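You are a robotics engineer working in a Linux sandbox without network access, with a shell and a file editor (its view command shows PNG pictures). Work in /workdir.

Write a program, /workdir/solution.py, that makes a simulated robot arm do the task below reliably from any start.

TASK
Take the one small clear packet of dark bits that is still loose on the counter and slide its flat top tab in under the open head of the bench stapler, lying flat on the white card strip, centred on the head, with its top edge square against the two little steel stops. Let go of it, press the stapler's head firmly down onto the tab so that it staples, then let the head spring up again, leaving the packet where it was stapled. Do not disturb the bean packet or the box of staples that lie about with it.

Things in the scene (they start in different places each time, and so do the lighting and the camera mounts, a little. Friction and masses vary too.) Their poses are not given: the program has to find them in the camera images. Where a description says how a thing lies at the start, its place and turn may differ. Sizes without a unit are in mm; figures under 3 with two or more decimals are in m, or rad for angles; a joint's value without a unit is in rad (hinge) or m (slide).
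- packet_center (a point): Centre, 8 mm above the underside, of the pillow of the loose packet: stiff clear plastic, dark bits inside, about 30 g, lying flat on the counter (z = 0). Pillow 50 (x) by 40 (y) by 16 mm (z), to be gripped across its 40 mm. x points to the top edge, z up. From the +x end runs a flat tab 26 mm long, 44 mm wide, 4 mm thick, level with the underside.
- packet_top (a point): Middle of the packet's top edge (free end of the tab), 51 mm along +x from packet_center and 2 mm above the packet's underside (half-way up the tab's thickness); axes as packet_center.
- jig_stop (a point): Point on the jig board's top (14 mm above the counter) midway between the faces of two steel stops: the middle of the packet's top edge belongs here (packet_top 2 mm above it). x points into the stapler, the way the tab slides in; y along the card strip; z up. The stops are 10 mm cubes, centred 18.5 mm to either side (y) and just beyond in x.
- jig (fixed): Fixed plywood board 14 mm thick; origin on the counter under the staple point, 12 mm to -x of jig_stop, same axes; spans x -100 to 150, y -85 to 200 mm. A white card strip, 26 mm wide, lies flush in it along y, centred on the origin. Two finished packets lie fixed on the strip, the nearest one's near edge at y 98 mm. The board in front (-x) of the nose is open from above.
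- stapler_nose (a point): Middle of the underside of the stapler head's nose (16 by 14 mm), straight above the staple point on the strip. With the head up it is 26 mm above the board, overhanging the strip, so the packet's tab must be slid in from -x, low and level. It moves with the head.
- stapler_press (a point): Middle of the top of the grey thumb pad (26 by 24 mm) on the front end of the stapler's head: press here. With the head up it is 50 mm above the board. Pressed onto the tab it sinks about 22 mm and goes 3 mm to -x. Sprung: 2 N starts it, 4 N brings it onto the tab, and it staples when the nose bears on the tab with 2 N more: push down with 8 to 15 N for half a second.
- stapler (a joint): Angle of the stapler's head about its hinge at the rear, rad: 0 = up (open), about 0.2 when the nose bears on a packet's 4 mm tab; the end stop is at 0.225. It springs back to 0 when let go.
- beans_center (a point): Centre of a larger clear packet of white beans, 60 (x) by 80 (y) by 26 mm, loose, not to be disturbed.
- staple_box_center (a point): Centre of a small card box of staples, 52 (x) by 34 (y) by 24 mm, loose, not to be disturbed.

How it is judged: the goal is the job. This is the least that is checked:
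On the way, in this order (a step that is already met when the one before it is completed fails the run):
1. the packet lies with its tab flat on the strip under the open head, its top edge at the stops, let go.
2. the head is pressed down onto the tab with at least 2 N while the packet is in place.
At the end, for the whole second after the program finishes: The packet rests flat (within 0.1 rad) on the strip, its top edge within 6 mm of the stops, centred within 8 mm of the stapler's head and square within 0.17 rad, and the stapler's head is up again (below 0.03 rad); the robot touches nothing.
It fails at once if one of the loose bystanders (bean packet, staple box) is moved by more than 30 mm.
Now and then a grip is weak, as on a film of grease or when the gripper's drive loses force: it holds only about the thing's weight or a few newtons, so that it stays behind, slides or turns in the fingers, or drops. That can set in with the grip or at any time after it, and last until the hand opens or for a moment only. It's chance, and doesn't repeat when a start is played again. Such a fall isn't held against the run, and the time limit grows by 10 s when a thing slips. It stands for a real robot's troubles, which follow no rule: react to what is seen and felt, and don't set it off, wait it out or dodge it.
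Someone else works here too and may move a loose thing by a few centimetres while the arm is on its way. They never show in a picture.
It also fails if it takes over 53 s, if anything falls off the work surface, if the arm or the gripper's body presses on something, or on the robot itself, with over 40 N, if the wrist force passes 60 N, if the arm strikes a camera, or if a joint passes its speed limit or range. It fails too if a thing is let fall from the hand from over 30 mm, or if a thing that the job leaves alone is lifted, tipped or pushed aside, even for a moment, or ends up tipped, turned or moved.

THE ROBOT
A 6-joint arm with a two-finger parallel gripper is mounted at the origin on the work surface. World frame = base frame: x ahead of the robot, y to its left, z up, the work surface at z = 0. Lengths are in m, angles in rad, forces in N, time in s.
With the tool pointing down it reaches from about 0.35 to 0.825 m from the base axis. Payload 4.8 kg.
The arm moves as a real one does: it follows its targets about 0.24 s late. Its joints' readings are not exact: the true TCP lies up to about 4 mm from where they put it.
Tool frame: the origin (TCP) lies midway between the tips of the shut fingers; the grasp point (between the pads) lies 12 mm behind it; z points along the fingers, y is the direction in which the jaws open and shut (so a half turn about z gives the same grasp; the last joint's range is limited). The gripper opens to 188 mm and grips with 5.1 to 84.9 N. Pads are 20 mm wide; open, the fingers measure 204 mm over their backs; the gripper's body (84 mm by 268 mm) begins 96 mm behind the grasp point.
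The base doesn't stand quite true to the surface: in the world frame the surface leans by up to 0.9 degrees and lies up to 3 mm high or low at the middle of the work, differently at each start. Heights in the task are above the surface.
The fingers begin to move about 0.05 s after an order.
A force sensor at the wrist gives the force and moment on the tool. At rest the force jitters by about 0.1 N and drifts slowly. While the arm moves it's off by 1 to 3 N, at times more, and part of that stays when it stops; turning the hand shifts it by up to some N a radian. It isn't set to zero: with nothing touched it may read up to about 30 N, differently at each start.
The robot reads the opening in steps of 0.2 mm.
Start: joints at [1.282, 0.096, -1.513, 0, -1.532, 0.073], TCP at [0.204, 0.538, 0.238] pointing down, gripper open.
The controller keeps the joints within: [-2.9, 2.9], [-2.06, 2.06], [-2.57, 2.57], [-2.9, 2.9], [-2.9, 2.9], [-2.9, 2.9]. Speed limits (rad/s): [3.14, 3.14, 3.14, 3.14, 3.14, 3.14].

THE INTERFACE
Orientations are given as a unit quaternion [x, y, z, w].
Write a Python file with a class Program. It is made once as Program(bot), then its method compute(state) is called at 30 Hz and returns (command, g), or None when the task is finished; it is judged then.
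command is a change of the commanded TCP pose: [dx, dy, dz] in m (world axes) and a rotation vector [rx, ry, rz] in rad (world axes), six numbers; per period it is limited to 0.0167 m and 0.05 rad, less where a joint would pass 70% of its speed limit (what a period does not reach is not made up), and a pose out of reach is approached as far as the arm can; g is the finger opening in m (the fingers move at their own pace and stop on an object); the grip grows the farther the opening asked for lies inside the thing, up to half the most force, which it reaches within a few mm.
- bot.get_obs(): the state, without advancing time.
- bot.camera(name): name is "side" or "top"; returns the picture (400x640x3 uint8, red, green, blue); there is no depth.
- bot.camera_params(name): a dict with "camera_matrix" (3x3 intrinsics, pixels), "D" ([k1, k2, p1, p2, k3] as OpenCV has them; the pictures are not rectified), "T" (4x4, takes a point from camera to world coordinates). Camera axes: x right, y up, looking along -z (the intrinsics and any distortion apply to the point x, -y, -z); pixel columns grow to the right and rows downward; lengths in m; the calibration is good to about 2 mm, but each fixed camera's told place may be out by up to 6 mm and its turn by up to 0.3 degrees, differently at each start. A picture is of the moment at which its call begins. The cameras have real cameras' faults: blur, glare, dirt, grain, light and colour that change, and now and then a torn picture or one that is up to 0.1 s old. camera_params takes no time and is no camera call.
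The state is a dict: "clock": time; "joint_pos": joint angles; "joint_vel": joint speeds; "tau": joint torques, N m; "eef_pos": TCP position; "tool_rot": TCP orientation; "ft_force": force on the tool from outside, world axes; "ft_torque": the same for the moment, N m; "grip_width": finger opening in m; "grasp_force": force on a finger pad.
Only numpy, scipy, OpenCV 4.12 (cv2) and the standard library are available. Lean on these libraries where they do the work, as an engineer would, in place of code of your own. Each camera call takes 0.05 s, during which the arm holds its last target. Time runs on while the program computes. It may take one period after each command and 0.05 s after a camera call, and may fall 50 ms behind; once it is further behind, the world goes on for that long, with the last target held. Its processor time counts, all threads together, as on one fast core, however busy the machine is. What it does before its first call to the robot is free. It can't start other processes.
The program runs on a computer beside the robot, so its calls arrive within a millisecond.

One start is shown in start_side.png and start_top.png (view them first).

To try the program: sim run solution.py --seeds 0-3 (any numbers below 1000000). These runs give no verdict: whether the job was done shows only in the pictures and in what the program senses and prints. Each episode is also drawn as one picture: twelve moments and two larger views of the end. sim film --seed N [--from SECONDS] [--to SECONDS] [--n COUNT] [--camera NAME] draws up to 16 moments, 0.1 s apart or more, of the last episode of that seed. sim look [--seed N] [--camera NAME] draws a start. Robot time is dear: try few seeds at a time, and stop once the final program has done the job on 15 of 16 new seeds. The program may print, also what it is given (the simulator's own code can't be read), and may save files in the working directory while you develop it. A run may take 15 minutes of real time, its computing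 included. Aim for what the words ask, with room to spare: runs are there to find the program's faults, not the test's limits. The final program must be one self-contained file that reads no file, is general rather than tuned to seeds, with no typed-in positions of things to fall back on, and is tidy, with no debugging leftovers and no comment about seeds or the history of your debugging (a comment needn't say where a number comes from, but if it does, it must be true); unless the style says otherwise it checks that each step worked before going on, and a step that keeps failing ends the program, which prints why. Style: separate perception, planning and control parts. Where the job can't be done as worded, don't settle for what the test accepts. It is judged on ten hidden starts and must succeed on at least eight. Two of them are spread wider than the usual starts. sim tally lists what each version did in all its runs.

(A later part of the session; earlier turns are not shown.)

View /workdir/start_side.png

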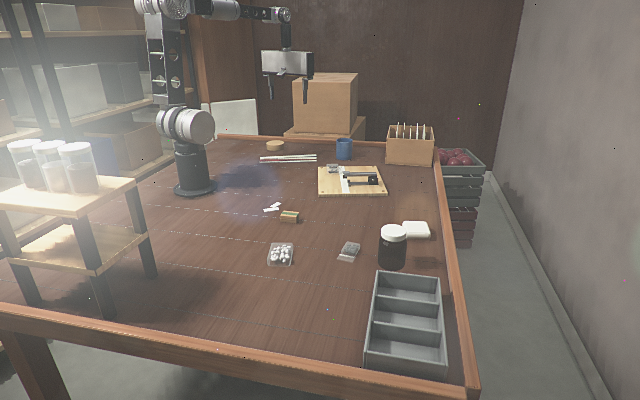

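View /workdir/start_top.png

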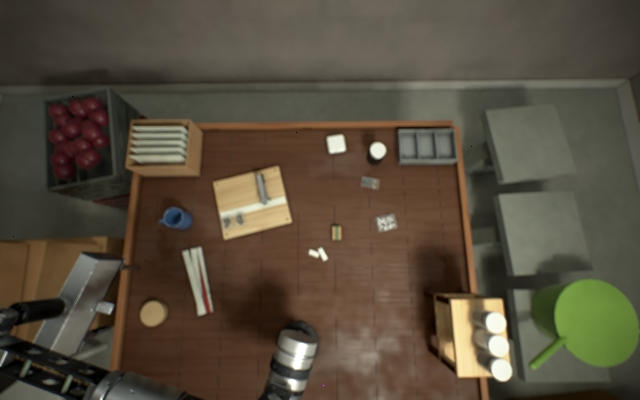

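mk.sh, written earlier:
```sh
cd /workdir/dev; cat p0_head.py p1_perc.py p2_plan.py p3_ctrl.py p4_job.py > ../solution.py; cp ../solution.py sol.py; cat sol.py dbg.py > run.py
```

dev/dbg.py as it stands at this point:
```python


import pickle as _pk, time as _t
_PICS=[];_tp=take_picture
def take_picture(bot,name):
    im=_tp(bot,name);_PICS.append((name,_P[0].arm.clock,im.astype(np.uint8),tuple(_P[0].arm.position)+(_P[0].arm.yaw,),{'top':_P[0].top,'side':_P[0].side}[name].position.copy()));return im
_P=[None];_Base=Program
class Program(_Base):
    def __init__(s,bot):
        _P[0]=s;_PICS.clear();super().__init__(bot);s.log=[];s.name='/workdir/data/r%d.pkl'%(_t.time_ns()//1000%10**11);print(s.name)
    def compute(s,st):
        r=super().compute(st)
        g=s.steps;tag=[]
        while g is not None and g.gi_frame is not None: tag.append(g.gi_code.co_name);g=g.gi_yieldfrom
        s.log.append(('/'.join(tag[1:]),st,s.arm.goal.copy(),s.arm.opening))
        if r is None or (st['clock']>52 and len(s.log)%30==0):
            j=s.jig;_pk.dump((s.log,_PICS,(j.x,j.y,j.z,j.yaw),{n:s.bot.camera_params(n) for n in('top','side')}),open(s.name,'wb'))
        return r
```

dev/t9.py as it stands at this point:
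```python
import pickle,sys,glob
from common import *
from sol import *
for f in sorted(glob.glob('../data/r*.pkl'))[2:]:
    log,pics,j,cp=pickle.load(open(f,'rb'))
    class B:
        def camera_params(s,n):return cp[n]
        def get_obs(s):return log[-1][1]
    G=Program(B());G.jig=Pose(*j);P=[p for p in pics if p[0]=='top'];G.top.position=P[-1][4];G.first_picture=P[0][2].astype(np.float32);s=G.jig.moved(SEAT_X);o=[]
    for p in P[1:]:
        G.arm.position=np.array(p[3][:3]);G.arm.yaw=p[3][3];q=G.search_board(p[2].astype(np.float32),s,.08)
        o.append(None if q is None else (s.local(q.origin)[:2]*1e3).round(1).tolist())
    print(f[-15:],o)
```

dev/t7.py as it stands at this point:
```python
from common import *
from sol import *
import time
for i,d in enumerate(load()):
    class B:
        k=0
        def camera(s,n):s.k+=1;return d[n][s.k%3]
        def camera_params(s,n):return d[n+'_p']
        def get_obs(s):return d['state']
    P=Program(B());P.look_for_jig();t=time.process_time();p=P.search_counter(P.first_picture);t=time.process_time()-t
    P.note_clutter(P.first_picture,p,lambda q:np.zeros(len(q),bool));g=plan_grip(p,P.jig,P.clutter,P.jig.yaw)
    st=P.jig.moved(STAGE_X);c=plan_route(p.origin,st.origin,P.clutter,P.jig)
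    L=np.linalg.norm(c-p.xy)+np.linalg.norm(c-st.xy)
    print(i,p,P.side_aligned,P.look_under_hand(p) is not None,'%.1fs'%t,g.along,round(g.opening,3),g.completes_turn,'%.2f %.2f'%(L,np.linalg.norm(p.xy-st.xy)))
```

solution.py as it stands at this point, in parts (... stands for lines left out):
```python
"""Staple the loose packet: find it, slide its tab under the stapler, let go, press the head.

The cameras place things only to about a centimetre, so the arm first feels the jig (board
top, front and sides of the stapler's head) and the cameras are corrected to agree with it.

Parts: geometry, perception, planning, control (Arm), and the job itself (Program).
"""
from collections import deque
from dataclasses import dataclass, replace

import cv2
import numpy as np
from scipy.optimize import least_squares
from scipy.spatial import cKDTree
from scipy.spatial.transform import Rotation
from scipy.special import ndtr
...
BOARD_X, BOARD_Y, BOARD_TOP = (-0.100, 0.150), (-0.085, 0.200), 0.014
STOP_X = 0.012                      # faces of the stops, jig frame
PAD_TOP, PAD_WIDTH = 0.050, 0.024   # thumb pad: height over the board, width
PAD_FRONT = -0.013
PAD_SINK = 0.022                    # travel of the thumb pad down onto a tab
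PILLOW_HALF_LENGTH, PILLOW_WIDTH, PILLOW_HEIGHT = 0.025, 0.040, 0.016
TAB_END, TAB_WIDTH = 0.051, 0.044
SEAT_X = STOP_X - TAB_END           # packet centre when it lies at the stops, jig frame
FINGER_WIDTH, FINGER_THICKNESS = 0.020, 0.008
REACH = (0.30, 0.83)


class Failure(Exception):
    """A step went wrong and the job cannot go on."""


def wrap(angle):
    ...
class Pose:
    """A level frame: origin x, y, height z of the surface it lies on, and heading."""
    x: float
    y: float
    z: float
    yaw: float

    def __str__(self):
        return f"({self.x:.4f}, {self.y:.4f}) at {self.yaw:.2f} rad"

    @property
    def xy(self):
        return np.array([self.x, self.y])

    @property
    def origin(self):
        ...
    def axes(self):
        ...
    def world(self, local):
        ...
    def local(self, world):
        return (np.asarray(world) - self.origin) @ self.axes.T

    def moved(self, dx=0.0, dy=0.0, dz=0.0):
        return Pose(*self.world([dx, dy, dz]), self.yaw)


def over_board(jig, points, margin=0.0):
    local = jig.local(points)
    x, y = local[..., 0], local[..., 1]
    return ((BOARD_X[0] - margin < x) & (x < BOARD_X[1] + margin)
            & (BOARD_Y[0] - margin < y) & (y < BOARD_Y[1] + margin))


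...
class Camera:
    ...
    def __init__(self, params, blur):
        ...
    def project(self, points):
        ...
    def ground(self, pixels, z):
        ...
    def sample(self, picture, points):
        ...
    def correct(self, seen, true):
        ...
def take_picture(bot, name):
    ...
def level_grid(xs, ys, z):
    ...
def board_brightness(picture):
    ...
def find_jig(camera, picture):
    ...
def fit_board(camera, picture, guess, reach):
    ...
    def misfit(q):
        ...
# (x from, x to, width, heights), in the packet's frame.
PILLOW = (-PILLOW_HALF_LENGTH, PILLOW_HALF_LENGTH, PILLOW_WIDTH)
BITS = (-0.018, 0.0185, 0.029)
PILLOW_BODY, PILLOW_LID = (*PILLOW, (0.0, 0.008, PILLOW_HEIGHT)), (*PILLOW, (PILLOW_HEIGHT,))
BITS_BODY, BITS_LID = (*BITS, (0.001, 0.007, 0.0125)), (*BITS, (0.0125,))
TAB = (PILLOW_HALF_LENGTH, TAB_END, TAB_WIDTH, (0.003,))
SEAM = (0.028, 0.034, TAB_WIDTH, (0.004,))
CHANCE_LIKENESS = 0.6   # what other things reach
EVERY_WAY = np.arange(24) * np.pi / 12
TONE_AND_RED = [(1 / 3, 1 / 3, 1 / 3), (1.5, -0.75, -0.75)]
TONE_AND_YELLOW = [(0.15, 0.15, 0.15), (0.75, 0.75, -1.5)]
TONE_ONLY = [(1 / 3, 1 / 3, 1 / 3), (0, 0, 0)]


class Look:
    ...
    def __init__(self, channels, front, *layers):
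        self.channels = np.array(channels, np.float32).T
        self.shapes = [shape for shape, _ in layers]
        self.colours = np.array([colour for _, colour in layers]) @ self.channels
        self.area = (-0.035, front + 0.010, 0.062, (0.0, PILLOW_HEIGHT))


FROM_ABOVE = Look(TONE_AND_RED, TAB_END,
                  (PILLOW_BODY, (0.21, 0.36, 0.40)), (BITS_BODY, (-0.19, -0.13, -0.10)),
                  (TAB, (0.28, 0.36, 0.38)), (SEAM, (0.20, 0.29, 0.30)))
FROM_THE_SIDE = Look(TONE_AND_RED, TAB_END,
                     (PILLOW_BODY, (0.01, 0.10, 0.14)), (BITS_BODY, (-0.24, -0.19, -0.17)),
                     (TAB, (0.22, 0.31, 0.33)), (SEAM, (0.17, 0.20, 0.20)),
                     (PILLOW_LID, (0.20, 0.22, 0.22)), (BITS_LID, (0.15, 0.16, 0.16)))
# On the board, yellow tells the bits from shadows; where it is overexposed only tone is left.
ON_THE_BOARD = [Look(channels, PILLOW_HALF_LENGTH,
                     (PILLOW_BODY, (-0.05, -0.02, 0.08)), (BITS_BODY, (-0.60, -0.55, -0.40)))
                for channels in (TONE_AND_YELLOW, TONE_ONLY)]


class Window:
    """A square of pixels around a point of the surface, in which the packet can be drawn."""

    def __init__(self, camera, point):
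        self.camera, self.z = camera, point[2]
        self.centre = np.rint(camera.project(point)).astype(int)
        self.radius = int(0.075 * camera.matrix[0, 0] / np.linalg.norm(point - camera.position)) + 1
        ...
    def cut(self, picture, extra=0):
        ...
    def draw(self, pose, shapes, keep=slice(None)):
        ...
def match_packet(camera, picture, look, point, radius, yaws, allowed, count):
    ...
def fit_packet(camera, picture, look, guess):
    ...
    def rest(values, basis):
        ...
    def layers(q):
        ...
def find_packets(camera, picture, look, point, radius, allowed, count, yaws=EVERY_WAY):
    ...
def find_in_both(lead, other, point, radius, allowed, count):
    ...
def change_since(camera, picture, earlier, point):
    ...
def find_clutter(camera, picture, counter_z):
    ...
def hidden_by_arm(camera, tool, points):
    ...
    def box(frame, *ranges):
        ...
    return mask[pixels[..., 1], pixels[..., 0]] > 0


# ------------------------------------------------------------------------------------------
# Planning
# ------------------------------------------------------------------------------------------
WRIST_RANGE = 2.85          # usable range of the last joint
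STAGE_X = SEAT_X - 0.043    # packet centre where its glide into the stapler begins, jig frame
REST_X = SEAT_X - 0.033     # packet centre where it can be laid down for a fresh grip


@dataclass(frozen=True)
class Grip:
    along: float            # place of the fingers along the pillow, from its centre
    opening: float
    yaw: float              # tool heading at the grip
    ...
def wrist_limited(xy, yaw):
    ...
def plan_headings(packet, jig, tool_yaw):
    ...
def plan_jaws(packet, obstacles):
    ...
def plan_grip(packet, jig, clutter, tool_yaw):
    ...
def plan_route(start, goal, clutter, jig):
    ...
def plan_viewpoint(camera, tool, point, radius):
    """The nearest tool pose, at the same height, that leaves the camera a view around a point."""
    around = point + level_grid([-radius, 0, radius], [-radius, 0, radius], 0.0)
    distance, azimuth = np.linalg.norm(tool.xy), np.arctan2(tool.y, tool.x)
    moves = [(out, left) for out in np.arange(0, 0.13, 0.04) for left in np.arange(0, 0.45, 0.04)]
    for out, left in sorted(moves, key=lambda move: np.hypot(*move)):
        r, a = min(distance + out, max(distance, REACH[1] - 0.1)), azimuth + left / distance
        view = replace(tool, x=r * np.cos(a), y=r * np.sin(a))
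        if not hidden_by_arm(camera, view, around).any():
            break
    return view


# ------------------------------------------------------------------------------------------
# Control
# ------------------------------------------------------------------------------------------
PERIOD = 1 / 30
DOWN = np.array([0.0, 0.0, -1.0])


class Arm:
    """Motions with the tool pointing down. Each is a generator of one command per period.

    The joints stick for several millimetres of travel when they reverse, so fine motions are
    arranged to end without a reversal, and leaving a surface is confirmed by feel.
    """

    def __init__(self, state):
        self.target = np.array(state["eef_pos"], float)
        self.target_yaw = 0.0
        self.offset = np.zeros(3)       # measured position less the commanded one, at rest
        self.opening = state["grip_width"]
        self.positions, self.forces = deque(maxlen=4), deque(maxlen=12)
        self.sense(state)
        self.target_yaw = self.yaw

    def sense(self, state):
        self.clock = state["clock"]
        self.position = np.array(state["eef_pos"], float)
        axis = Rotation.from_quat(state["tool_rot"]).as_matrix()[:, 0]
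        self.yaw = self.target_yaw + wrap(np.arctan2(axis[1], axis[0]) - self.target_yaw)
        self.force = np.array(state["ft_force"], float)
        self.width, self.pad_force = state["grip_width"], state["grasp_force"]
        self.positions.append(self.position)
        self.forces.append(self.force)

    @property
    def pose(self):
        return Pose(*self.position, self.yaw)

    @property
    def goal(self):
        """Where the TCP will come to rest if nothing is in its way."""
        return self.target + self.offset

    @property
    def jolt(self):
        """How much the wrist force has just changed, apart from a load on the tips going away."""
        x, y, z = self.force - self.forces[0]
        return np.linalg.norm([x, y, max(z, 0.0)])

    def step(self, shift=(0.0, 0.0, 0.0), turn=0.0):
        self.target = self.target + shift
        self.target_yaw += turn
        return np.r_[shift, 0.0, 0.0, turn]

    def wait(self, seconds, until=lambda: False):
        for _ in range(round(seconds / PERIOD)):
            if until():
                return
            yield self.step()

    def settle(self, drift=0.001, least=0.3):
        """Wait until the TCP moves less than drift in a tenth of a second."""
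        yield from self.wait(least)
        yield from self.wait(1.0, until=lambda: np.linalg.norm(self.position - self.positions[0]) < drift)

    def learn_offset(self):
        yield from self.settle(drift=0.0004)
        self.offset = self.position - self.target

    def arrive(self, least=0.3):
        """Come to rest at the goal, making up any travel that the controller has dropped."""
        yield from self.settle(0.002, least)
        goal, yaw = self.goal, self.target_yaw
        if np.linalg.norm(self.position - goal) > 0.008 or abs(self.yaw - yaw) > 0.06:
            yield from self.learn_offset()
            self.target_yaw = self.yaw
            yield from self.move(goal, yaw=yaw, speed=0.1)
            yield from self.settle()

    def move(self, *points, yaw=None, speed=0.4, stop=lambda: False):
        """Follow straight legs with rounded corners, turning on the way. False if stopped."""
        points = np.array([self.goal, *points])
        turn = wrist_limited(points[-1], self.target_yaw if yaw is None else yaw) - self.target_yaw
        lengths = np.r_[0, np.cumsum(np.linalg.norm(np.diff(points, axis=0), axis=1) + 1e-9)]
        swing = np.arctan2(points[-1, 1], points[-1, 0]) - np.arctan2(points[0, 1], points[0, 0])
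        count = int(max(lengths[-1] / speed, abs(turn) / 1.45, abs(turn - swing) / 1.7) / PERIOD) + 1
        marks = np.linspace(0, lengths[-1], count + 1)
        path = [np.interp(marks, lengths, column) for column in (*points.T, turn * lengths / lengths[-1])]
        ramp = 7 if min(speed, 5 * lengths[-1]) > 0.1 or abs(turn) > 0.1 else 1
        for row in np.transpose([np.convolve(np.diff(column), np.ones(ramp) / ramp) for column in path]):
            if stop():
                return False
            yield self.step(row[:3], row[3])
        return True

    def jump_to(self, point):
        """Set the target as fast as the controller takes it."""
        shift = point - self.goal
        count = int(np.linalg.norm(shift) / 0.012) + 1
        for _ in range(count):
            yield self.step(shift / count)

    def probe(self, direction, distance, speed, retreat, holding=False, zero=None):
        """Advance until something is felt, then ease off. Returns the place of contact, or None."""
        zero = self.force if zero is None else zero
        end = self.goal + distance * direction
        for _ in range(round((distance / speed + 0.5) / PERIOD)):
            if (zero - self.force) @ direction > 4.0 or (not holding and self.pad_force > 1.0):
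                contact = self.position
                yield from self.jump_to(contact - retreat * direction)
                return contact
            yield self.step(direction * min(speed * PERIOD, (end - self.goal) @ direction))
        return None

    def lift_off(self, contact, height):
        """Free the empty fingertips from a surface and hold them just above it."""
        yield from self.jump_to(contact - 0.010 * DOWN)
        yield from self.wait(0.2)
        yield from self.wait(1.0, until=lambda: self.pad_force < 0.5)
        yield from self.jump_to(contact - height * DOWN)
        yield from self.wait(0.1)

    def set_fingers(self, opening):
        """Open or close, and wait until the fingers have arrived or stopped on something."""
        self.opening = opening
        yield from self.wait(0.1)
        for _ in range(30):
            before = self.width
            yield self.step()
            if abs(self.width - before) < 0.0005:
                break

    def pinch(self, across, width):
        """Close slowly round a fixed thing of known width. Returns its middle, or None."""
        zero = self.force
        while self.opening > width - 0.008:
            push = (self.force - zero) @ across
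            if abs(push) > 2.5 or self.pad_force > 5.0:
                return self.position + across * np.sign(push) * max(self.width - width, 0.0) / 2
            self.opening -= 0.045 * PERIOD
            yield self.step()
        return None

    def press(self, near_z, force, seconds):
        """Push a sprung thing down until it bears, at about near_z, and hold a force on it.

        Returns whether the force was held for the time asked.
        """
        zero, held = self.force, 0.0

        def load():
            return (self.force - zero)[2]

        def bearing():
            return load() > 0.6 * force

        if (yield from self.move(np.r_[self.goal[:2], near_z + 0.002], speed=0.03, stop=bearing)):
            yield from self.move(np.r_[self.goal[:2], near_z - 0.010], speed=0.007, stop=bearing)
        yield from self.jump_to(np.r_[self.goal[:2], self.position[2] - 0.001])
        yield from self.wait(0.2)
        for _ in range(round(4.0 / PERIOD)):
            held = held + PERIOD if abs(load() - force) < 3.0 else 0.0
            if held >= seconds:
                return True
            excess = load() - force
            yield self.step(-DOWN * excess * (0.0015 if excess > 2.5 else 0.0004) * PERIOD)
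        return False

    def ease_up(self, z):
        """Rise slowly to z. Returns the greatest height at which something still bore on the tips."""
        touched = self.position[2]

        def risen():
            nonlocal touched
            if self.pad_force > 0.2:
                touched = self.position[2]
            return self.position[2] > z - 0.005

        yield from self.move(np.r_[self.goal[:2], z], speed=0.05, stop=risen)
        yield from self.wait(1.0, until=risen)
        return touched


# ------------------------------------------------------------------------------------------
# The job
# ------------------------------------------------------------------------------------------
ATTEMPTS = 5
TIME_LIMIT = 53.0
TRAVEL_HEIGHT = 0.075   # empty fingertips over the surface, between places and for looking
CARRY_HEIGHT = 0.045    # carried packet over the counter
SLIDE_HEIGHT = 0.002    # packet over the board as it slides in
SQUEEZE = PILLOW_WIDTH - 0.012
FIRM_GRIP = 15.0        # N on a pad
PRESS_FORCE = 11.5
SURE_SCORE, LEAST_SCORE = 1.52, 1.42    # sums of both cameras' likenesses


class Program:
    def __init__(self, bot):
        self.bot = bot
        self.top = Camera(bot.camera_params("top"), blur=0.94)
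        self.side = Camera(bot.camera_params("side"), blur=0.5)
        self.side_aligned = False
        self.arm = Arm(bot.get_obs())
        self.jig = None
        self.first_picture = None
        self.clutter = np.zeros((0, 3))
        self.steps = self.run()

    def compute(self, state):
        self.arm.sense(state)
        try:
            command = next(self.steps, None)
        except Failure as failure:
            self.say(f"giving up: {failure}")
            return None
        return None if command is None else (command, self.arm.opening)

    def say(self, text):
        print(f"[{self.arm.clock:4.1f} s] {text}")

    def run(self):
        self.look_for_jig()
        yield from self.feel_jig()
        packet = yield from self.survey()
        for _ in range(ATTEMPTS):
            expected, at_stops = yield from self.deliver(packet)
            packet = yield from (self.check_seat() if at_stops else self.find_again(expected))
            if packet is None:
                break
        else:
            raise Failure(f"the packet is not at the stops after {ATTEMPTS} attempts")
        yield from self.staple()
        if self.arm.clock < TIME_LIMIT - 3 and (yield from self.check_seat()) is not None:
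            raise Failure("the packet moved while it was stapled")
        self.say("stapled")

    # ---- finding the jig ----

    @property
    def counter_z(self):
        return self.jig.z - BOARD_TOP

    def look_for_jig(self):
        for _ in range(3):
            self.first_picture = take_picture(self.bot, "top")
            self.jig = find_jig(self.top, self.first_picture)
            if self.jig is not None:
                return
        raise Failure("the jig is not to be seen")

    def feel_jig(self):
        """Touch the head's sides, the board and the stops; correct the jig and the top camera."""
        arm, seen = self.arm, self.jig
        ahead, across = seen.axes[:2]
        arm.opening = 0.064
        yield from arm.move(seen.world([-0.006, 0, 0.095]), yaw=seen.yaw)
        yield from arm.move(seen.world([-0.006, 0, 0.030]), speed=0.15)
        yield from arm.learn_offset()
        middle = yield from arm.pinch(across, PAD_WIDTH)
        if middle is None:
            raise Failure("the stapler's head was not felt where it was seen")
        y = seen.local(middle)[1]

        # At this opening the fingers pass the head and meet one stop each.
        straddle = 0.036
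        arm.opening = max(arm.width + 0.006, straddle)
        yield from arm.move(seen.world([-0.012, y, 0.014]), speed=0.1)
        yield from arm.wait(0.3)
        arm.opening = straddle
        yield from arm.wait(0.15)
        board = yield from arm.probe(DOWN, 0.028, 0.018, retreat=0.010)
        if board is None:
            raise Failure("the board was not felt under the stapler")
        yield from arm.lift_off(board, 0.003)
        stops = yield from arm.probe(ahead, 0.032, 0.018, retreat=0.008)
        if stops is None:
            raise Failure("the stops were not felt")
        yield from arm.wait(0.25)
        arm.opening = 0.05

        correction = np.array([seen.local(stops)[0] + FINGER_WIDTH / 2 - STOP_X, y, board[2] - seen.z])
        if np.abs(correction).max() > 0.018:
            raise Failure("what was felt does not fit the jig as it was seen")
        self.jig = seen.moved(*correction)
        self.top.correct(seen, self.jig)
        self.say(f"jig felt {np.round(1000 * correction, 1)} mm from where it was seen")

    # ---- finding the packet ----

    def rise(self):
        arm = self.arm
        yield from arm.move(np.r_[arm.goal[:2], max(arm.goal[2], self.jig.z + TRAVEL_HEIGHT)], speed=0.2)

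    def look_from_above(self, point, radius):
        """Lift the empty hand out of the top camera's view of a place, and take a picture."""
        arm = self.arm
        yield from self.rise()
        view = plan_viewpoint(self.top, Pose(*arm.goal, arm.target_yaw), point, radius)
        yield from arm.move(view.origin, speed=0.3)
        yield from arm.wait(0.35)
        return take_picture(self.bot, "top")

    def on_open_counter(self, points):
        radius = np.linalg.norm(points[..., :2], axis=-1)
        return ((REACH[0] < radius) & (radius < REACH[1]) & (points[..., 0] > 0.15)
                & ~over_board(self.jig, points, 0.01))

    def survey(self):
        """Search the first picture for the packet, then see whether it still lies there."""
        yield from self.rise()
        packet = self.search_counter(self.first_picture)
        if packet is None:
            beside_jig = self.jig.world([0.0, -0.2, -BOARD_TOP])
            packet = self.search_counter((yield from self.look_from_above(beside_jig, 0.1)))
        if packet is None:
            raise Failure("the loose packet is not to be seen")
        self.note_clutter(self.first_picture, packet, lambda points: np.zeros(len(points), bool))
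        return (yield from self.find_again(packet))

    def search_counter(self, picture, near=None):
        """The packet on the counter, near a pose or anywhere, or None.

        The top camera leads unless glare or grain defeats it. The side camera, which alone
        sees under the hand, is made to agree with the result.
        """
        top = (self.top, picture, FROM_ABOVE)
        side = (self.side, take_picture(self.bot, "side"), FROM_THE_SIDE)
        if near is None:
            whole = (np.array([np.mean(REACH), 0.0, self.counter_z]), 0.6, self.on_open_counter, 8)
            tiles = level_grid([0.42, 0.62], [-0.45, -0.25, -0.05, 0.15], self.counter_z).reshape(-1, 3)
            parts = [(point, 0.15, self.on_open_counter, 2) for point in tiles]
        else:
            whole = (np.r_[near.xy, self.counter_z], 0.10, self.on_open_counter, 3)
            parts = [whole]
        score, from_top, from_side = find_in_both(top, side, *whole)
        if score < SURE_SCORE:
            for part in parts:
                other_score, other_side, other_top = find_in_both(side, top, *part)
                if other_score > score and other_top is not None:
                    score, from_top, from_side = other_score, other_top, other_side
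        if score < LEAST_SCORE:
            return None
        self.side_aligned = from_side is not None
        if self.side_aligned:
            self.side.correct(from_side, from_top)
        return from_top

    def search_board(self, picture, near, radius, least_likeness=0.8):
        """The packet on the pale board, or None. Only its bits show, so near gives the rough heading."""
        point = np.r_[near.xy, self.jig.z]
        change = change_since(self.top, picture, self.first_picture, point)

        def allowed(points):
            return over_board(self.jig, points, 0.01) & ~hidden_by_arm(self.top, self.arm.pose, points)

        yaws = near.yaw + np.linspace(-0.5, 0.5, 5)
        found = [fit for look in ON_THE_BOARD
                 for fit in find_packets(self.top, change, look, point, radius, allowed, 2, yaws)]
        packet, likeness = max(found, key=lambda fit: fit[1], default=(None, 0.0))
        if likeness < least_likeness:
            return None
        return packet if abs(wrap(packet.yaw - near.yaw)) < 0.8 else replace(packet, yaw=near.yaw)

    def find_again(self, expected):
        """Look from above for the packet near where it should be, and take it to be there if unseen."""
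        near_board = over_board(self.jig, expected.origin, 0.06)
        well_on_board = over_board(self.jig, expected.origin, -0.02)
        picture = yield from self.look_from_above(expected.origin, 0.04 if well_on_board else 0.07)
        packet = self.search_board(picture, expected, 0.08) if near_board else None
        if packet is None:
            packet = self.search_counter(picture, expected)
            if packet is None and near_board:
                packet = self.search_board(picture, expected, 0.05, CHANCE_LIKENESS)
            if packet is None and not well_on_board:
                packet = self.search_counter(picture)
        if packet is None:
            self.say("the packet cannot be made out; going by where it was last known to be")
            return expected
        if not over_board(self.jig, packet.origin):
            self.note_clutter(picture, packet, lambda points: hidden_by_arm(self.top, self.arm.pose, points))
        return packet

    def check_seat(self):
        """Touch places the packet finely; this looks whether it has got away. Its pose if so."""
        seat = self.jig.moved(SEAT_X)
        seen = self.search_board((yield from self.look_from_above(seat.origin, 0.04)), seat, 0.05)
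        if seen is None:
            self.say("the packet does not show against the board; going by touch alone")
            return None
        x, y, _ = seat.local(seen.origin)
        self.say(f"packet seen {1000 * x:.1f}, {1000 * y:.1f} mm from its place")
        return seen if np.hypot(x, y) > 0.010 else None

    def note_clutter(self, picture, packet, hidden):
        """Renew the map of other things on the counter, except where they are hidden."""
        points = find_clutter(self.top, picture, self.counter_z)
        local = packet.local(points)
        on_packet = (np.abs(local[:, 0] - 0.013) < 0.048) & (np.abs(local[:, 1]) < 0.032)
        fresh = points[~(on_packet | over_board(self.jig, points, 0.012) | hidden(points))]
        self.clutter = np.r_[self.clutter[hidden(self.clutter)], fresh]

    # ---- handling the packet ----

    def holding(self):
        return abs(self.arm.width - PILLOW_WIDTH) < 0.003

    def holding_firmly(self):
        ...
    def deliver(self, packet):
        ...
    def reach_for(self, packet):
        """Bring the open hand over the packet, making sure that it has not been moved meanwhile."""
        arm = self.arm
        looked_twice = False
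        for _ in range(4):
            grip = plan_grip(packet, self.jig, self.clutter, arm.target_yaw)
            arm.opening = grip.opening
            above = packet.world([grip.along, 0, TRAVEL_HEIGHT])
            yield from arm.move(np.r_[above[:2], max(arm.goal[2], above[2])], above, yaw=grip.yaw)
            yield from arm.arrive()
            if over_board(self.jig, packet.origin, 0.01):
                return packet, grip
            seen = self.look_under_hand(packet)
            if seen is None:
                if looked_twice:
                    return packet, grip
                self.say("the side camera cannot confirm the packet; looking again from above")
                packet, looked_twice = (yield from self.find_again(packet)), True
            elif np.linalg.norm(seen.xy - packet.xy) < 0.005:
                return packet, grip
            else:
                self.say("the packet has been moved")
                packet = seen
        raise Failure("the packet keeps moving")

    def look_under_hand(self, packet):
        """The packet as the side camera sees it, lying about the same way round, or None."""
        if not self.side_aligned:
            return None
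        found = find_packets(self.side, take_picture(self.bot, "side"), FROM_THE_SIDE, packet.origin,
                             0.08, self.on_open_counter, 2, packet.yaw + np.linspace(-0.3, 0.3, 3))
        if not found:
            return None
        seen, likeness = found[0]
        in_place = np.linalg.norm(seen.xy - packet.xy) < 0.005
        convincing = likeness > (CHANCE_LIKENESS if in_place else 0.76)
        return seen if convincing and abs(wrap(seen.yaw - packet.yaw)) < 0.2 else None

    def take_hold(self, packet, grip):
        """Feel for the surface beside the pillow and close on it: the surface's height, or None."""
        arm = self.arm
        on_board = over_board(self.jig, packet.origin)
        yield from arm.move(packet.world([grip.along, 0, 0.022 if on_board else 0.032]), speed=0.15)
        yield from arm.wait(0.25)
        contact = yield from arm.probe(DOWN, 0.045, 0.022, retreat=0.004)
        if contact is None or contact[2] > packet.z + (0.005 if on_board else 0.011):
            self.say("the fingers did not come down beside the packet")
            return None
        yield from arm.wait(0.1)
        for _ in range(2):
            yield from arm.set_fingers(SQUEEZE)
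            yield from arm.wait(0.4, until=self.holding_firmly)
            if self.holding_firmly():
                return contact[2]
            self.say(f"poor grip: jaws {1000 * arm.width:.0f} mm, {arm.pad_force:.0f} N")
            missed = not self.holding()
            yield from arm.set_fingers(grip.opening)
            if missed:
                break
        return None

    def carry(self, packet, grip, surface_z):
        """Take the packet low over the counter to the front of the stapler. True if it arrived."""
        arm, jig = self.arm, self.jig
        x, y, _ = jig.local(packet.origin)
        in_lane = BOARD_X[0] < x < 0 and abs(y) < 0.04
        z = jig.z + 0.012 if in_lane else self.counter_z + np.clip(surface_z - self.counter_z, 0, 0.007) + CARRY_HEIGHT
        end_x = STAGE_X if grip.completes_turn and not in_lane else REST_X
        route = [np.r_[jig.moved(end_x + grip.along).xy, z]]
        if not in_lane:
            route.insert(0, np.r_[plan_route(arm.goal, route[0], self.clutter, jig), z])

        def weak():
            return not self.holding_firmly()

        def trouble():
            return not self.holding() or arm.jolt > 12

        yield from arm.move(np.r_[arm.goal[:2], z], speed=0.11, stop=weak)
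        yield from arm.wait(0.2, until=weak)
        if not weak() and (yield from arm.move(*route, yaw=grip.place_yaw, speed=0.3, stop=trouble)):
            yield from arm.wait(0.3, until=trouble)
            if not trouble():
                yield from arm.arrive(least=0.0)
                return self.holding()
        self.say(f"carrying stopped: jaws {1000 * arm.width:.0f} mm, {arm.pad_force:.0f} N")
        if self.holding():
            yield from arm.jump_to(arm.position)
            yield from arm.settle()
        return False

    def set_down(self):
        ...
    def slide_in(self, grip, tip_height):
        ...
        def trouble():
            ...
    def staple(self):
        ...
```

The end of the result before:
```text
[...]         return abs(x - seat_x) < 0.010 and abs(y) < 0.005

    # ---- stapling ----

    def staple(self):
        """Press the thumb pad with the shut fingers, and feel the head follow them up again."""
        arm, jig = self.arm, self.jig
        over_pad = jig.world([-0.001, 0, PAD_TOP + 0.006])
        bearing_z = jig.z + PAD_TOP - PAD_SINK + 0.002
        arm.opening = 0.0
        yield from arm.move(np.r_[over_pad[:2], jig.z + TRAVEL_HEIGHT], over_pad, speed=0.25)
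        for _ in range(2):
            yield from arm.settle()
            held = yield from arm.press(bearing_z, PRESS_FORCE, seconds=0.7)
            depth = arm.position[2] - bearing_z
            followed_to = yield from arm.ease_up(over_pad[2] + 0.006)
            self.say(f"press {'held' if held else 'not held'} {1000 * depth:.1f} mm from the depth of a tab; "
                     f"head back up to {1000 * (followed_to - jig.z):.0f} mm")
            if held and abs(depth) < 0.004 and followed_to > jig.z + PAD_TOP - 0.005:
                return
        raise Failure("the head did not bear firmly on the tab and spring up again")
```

```bash
cd /workdir/dev; python3 - <<'E'
s=open('p0_head.py').read()
s=s.replace('''the arm first feels the jig (board
top, front and sides of the stapler's head) and the cameras are corrected to agree with it.

Parts: geometry, perception, planning, control (Arm), and the job itself (Program).''','''the arm first feels the jig (sides of
the stapler's head, board, stops) and the cameras are corrected to agree with what it felt.

Parts: geometry, perception (Scene), planning, control (Arm), and the job itself (Program).''')
s=s.replace('''    def __str__(self):
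        return f"({self.x:.4f}, {self.y:.4f}) at {self.yaw:.2f} rad"

''','')
s=s.replace("REACH = (0.30, 0.83)\n","REACH = (0.30, 0.83)                # ring around the base in which things are looked for\nMAX_LEAN = np.radians(0.9)          # of the counter, in the robot's frame\n")
open('p0_head.py','w').write(s)

s=open('p1_perc.py').read()
i=s.index("# On the board, yellow");j=s.index("class Window")
s=s[:i]+'''# On the board, yellow tells the bits from shadows; where it is overexposed only tone is left.
BOARD_LAYERS = (PILLOW_BODY, (-0.05, -0.02, 0.08)), (BITS_BODY, (-0.60, -0.55, -0.40))
ON_THE_BOARD = Look(TONE_AND_YELLOW, PILLOW_HALF_LENGTH, *BOARD_LAYERS)
ON_A_BLEACHED_BOARD = Look(TONE_ONLY, PILLOW_HALF_LENGTH, *BOARD_LAYERS)


'''+s[j:]
s=s.replace("CHANCE_LIKENESS = 0.6   # what other things reach\n","CHANCE_LIKENESS = 0.6                   # no evidence of the packet below this\nSURE_SCORE, LEAST_SCORE = 1.52, 1.42    # sums of both cameras' likenesses\n")
s+='''class Scene:
    """What the cameras have shown of the jig, the packet and the other things on the counter."""

    def __init__(self, bot):
        self.bot = bot
        self.top = Camera(bot.camera_params("top"), blur=0.94)
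        self.side = Camera(bot.camera_params("side"), blur=0.5)
        self.side_aligned = False
        self.jig = None
        self.first_picture = None
        self.clutter = np.zeros((0, 3))

    @property
    def counter_z(self):
        return self.jig.z - BOARD_TOP

    def top_picture(self):
        return take_picture(self.bot, "top")

    def look_for_jig(self):
        """Take the picture of the untouched scene. True if the jig is found in it."""
        self.first_picture = self.top_picture()
        self.jig = find_jig(self.top, self.first_picture)
        return self.jig is not None

    def correct_jig(self, felt):
        self.top.correct(self.jig, felt)
        self.jig = felt

    def on_open_counter(self, points):
        radius = np.linalg.norm(points[..., :2], axis=-1)
        return ((REACH[0] < radius) & (radius < REACH[1]) & (points[..., 0] > 0.15)
                & ~over_board(self.jig, points, 0.01))

    def search_counter(self, picture, near=None):
        """The packet on the counter, near a pose or anywhere in reach, or None.

        The top camera leads unless glare or grain defeats it; the side camera's perspective
        makes it search tile by tile. It alone sees under the hand, so it is made to agree
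        with the result.
        """
        top = (self.top, picture, FROM_ABOVE)
        side = (self.side, take_picture(self.bot, "side"), FROM_THE_SIDE)
        if near is None:
            whole = (np.array([np.mean(REACH), 0.0, self.counter_z]), 0.6, self.on_open_counter, 8)
            tiles = [(np.array([r * np.cos(a), r * np.sin(a), self.counter_z]), 0.15, self.on_open_counter, 2)
                     for a in np.linspace(-0.8, 0.8, 6) for r in np.linspace(*REACH, 5)[1::2]]
        else:
            whole = (np.r_[near.xy, self.counter_z], 0.10, self.on_open_counter, 3)
            tiles = [whole]
        score, from_top, from_side = find_in_both(top, side, *whole)
        for tile in tiles:
            if score >= SURE_SCORE:
                break
            other_score, other_side, other_top = find_in_both(side, top, *tile)
            if other_score > score and other_top is not None:
                score, from_top, from_side = other_score, other_top, other_side
        if score < LEAST_SCORE:
            return None
        self.side_aligned = from_side is not None
        if self.side_aligned:
            self.side.correct(from_side, from_top)
        return from_top

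    def search_board(self, picture, tool, near, radius, least_likeness=0.8):
        """The packet on the pale board, or None. Only its bits show, so near gives the rough heading."""
        point = np.r_[near.xy, self.jig.z]
        change = change_since(self.top, picture, self.first_picture, point)
        bleached = np.median(Window(self.top, self.jig.moved(REST_X).origin).cut(picture)[..., 0]) > 245
        looks = [ON_THE_BOARD, ON_A_BLEACHED_BOARD] if bleached else [ON_THE_BOARD]

        def allowed(points):
            return over_board(self.jig, points, 0.01) & ~hidden_by_arm(self.top, tool, points)

        yaws = near.yaw + np.linspace(-0.5, 0.5, 5)
        found = [fit for look in looks
                 for fit in find_packets(self.top, change, look, point, radius, allowed, 2, yaws)]
        packet, likeness = max(found, key=lambda fit: fit[1], default=(None, 0.0))
        if likeness < least_likeness:
            return None
        return packet if abs(wrap(packet.yaw - near.yaw)) < 0.8 else replace(packet, yaw=near.yaw)

    def search_near(self, picture, tool, expected):
        """The packet on the board or the counter, trying the likeliest places first, or None."""
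        near_board = over_board(self.jig, expected.origin, 0.06)
        on_board = over_board(self.jig, expected.origin)
        packet = self.search_board(picture, tool, expected, 0.06) if on_board else None
        if packet is None:
            packet = self.search_counter(picture, expected)
        if packet is None and near_board:
            packet = self.search_board(picture, tool, expected, 0.06, CHANCE_LIKENESS + 0.1)
        if packet is None and not on_board:
            packet = self.search_counter(picture)
        if packet is not None and not over_board(self.jig, packet.origin):
            self.note_clutter(picture, packet, tool)
        return packet

    def look_under_hand(self, packet):
        """The packet as the side camera sees it, lying about the same way round, or None."""
        if not self.side_aligned:
            return None
        found = find_packets(self.side, take_picture(self.bot, "side"), FROM_THE_SIDE, packet.origin,
                             0.08, self.on_open_counter, 2, packet.yaw + np.linspace(-0.3, 0.3, 3))
        if not found:
            return None
        seen, likeness = found[0]
        convincing = likeness > (CHANCE_LIKENESS if same_place(seen, packet) else 0.76)
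        return seen if convincing and abs(wrap(seen.yaw - packet.yaw)) < 0.2 else None

    def note_clutter(self, picture, packet, tool=None):
        """Renew the map of other things on the counter, except where the arm hides them."""
        def hidden(points):
            return np.zeros(len(points), bool) if tool is None else hidden_by_arm(self.top, tool, points)

        points = find_clutter(self.top, picture, self.counter_z)
        local = packet.local(points)
        on_packet = (np.abs(local[:, 0] - 0.013) < 0.048) & (np.abs(local[:, 1]) < 0.032)
        fresh = points[~(on_packet | over_board(self.jig, points, 0.012) | hidden(points))]
        self.clutter = np.r_[self.clutter[hidden(self.clutter)], fresh]


'''
open('p1_perc.py','w').write(s)

s=open('p2_plan.py').read()
a="STAGE_X = SEAT_X - 0.043    # packet centre where its glide into the stapler begins, jig frame\nREST_X = SEAT_X - 0.033     # packet centre where it can be laid down for a fresh grip\n"
assert a in s
open('p2_plan.py','w').write(s.replace(a,"").replace("2.85          #","2.85  #"))
s=open('p0_head.py').read()
s=s.replace("FINGER_WIDTH,","STAGE_X = SEAT_X - 0.043            # ... where its glide into the stapler begins\nREST_X = SEAT_X - 0.033             # ... where it can be laid down for a fresh grip\nFINGER_WIDTH,",1)
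s=s.replace("def over_board",'''def same_place(a, b):
    return np.linalg.norm(a.xy - b.xy) < 0.005


def over_board''')
open('p0_head.py','w').write(s)

s=open('p4_job.py').read()
s=s.replace("SURE_SCORE, LEAST_SCORE = 1.52, 1.42    # sums of both cameras' likenesses\n","")
i=s.index("        self.bot = bot");j=s.index("        self.steps")
s=s[:i]+"        self.scene = Scene(bot)\n        self.arm = Arm(bot.get_obs())\n"+s[j:]
s=s.replace("        self.look_for_jig()\n",'''        if not any(self.scene.look_for_jig() for _ in range(3)):
            raise Failure("the jig is not to be seen")
''')
i=s.index("    @property\n    def counter_z");j=s.index("    def feel_jig")
s=s[:i]+"    @property\n    def jig(self):\n        return self.scene.jig\n\n"+s[j:]
s=s.replace("        self.jig = seen.moved(*correction)\n        self.top.correct(seen, self.jig)\n","        self.scene.correct_jig(seen.moved(*correction))\n")
i=s.index("    def on_open_counter");j=s.index("    # ---- handling")
s=s[:i]+'''    def survey(self):
        """Search the first picture for the packet, then see whether it still lies there."""
        scene = self.scene
        yield from self.rise()
        packet = scene.search_counter(scene.first_picture)
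        if packet is None:
            straight_ahead = np.array([np.mean(REACH), 0.0, scene.counter_z])
            packet = scene.search_counter((yield from self.look_from_above(straight_ahead, 0.05)))
        if packet is None:
            raise Failure("the loose packet is not to be seen")
        scene.note_clutter(scene.first_picture, packet)
        return (yield from self.find_again(packet))

    def find_again(self, expected):
        """Look from above for the packet near where it should be, and take it to be there if unseen."""
        radius = 0.04 if over_board(self.jig, expected.origin, -0.02) else 0.07
        picture = yield from self.look_from_above(expected.origin, radius)
        packet = self.scene.search_near(picture, self.arm.pose, expected)
        if packet is None:
            self.say("the packet cannot be made out; going by where it was last known to be")
        return packet or expected

    def look_for_stray(self):
        """Touch seats the packet finely; this looks whether it has got away. Its pose if so."""
        seat = self.jig.moved(SEAT_X)
        picture = yield from self.look_from_above(seat.origin, 0.04)
        seen = None
        for radius in (0.010, 0.05):
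            seen = seen or self.scene.search_board(picture, self.arm.pose, seat, radius)
        if seen is None:
            self.say("the packet does not show against the board; going by touch alone")
            return None
        x, y, _ = seat.local(seen.origin)
        self.say(f"packet seen {1000 * x:.1f}, {1000 * y:.1f} mm from its place")
        return seen if np.hypot(x, y) > 0.010 else None

'''+s[j:]
s=s.replace("self.check_seat()","self.look_for_stray()")
i=s.index("    def look_under_hand");j=s.index("    def take_hold")
s=s[:i]+s[j:]
for a in("look_under_hand","counter_z","clutter","top,"): s=s.replace("self."+a,"self.scene."+a)
s=s.replace('take_picture(self.bot, "top")',"self.scene.top_picture()")
s=s.replace("elif np.linalg.norm(seen.xy - packet.xy) < 0.005:","elif same_place(seen, packet):")
s=s.replace('''        contact = yield from arm.probe(DOWN, 0.045, 0.022, retreat=0.004)
        if contact is None or contact[2] > packet.z + (0.005 if on_board else 0.011):''','''        contact = yield from arm.probe(DOWN, 0.050, 0.022, retreat=0.004)
        height_doubt = 0.004 + MAX_LEAN * np.linalg.norm(packet.xy - self.jig.xy)
        if contact is None or contact[2] > packet.z + height_doubt:''')
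s=s.replace("        z = jig.z + 0.012 if in_lane else self.scene.counter_z + np.clip(surface_z - self.scene.counter_z, 0, 0.007) + CARRY_HEIGHT\n",
"        counter_z = self.scene.counter_z if over_board(jig, packet.origin) else max(surface_z, self.scene.counter_z)\n        z = jig.z + 0.012 if in_lane else counter_z + CARRY_HEIGHT\n")
s=s.replace("        yield from arm.probe(DOWN, arm.goal[2] - self.scene.counter_z + 0.012, 0.022, retreat=0.003, holding=True)","        distance = arm.goal[2] - self.scene.counter_z + 0.015\n        yield from arm.probe(DOWN, distance, 0.022, retreat=0.003, holding=True)")
s=s.replace("        in_lane = BOARD_X[0] < x < 0 and abs(y) < 0.04\n","        in_lane = BOARD_X[0] < x < 0 and abs(y) < 0.04      # its tab may be under the head: keep low\n")
open('p4_job.py','w').write(s)
s=open('dbg.py').read()
s=s.replace("_P[0].top","_P[0].scene.top").replace("_P[0].side","_P[0].scene.side").replace("s.bot.camera_params","s.scene.bot.camera_params")
open('dbg.py','w').write(s)
s=open('t9.py').read()
s=s.replace("Program(B())","Scene(B())").replace("G.arm.position=np.array(p[3][:3]);G.arm.yaw=p[3][3];q=G.search_board(p[2].astype(np.float32),s,.08)","q=G.search_board(p[2].astype(np.float32),Pose(*p[3]),s,.06)")
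open('t9.py','w').write(s)
s=open('t7.py').read()
s=s.replace("Program(B())","Scene(B())").replace(",lambda q:np.zeros(len(q),bool)","").replace("print(i,p,","print(i,p.xy.round(3),round(p.yaw,2),")
open('t7.py','w').write(s)
E
sh mk.sh; python3 t9.py; OMP_NUM_THREADS=1 python3 t7.py | sed -n '5p;35p;40p;51,60p'; awk 'length>115' ../solution.py; sed -n '/^# Planning/,/^# Control/p' ../solution.py | head -30
```

```text
21956845794.pkl [None, [-1.3, -3.3], [-1.5, -3.3]]
21956854150.pkl [None, [0.7, -0.3], [0.7, -0.4]]
22194330595.pkl [None, [-36.4, -2.4], [-3.4, -3.9], [-4.9, -3.2]]
22194360685.pkl [None, [-0.9, -2.6], [-1.6, -3.1], [-1.2, -3.4]]
22194363338.pkl [None, [0.4, -3.7], [0.3, -3.7]]
22194455198.pkl [None, [-22.6, 2.8], [-21.0, 4.8], [-0.5, 2.7], [-0.5, 2.1]]
22248215003.pkl [None, [0.5, 0.2], [0.2, -0.9]]
22264779152.pkl [None, [-1.6, -2.5], [-2.4, -2.9]]
22838354348.pkl [None, None, [-1.4, -3.4], [-1.6, -3.7]]
22916884398.pkl [None, None, None, [0.3, 1.2], [0.4, 1.2]]
23010407026.pkl [None, None, None, [-1.1, -2.6], [-0.9, -2.5]]
23099801025.pkl [[9.4, 36.2], [-44.4, -16.3], [0.8, -1.1], [0.7, -1.3]]
4 [ 0.624 -0.133] -0.8 True True 1.3s 0.005 0.068 True 0.45 0.29
34 [ 0.524 -0.346] 2.13 True True 1.4s 0.0 0.06 True 0.42 0.42
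39 [ 0.422 -0.344] -2.34 True True 1.6s 0.0 0.068 True 0.44 0.40
50 [ 0.668 -0.131] 2.53 True True 4.2s 0.0 0.056 True 0.46 0.24
51 [ 0.629 -0.18 ] 2.49 True True 1.2s 0.0 0.068 True 0.34 0.34
52 [ 0.512 -0.282] 2.64 True True 1.1s 0.0 0.068 True 0.43 0.43
53 [ 0.623 -0.212] 2.23 False False 1.2s 0.0 0.068 True 0.31 0.27
54 [ 0.443 -0.222] 3.14 True True 1.3s 0.0 0.068 True 0.35 0.35
55 [ 0.491 -0.274] 2.33 True True 1.3s 0.0 0.068 True 0.44 0.43
56 [ 0.609 -0.261] 0.33 True True 1.6s 0.0 0.068 True 0.43 0.41
57 [ 0.512 -0.17 ] 1.52 False False 1.4s 0.0 0.068 True 0.21 0.21
58 [ 0.531 -0.243] -2.53 True True 1.3s 0.0 0.068 True 0.38 0.38
59 [ 0.475 -0.236] -1.13 False False 1.2s 0.0 0.068 True 0.19 0.18
        counter_z = self.scene.counter_z if over_board(jig, packet.origin) else max(surface_z, self.scene.counter_z)
# Planning
# ------------------------------------------------------------------------------------------
WRIST_RANGE = 2.85  # usable range of the last joint


@dataclass(frozen=True)
class Grip:
    along: float            # place of the fingers along the pillow, from its centre
    opening: float
    yaw: float              # tool heading at the grip
    place_yaw: float        # tool heading at the stapler
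    completes_turn: bool    # False if the wrist cannot square the packet without a fresh grip


def wrist_limited(xy, yaw):
    """The tool heading nearest to yaw that the last joint allows at a place."""
    azimuth = np.arctan2(xy[1], xy[0])
    return float(np.clip(yaw, azimuth - WRIST_RANGE, azimuth + WRIST_RANGE))


def plan_headings(packet, jig, tool_yaw):
    """Tool headings for gripping and for setting down, and the turn that the wrist leaves undone."""
    turn = wrap(jig.yaw - packet.yaw)
    ends = [jig.world([STAGE_X, 0, 0]), jig.world([SEAT_X, 0, 0])]
    options = []
    for half_turns in range(-2, 3):
        grip = packet.yaw + half_turns * np.pi
        if wrist_limited(packet.xy, grip) != grip:
            continue
        for wanted in (grip + turn, grip + turn - np.copysign(2 * np.pi, turn)):
```

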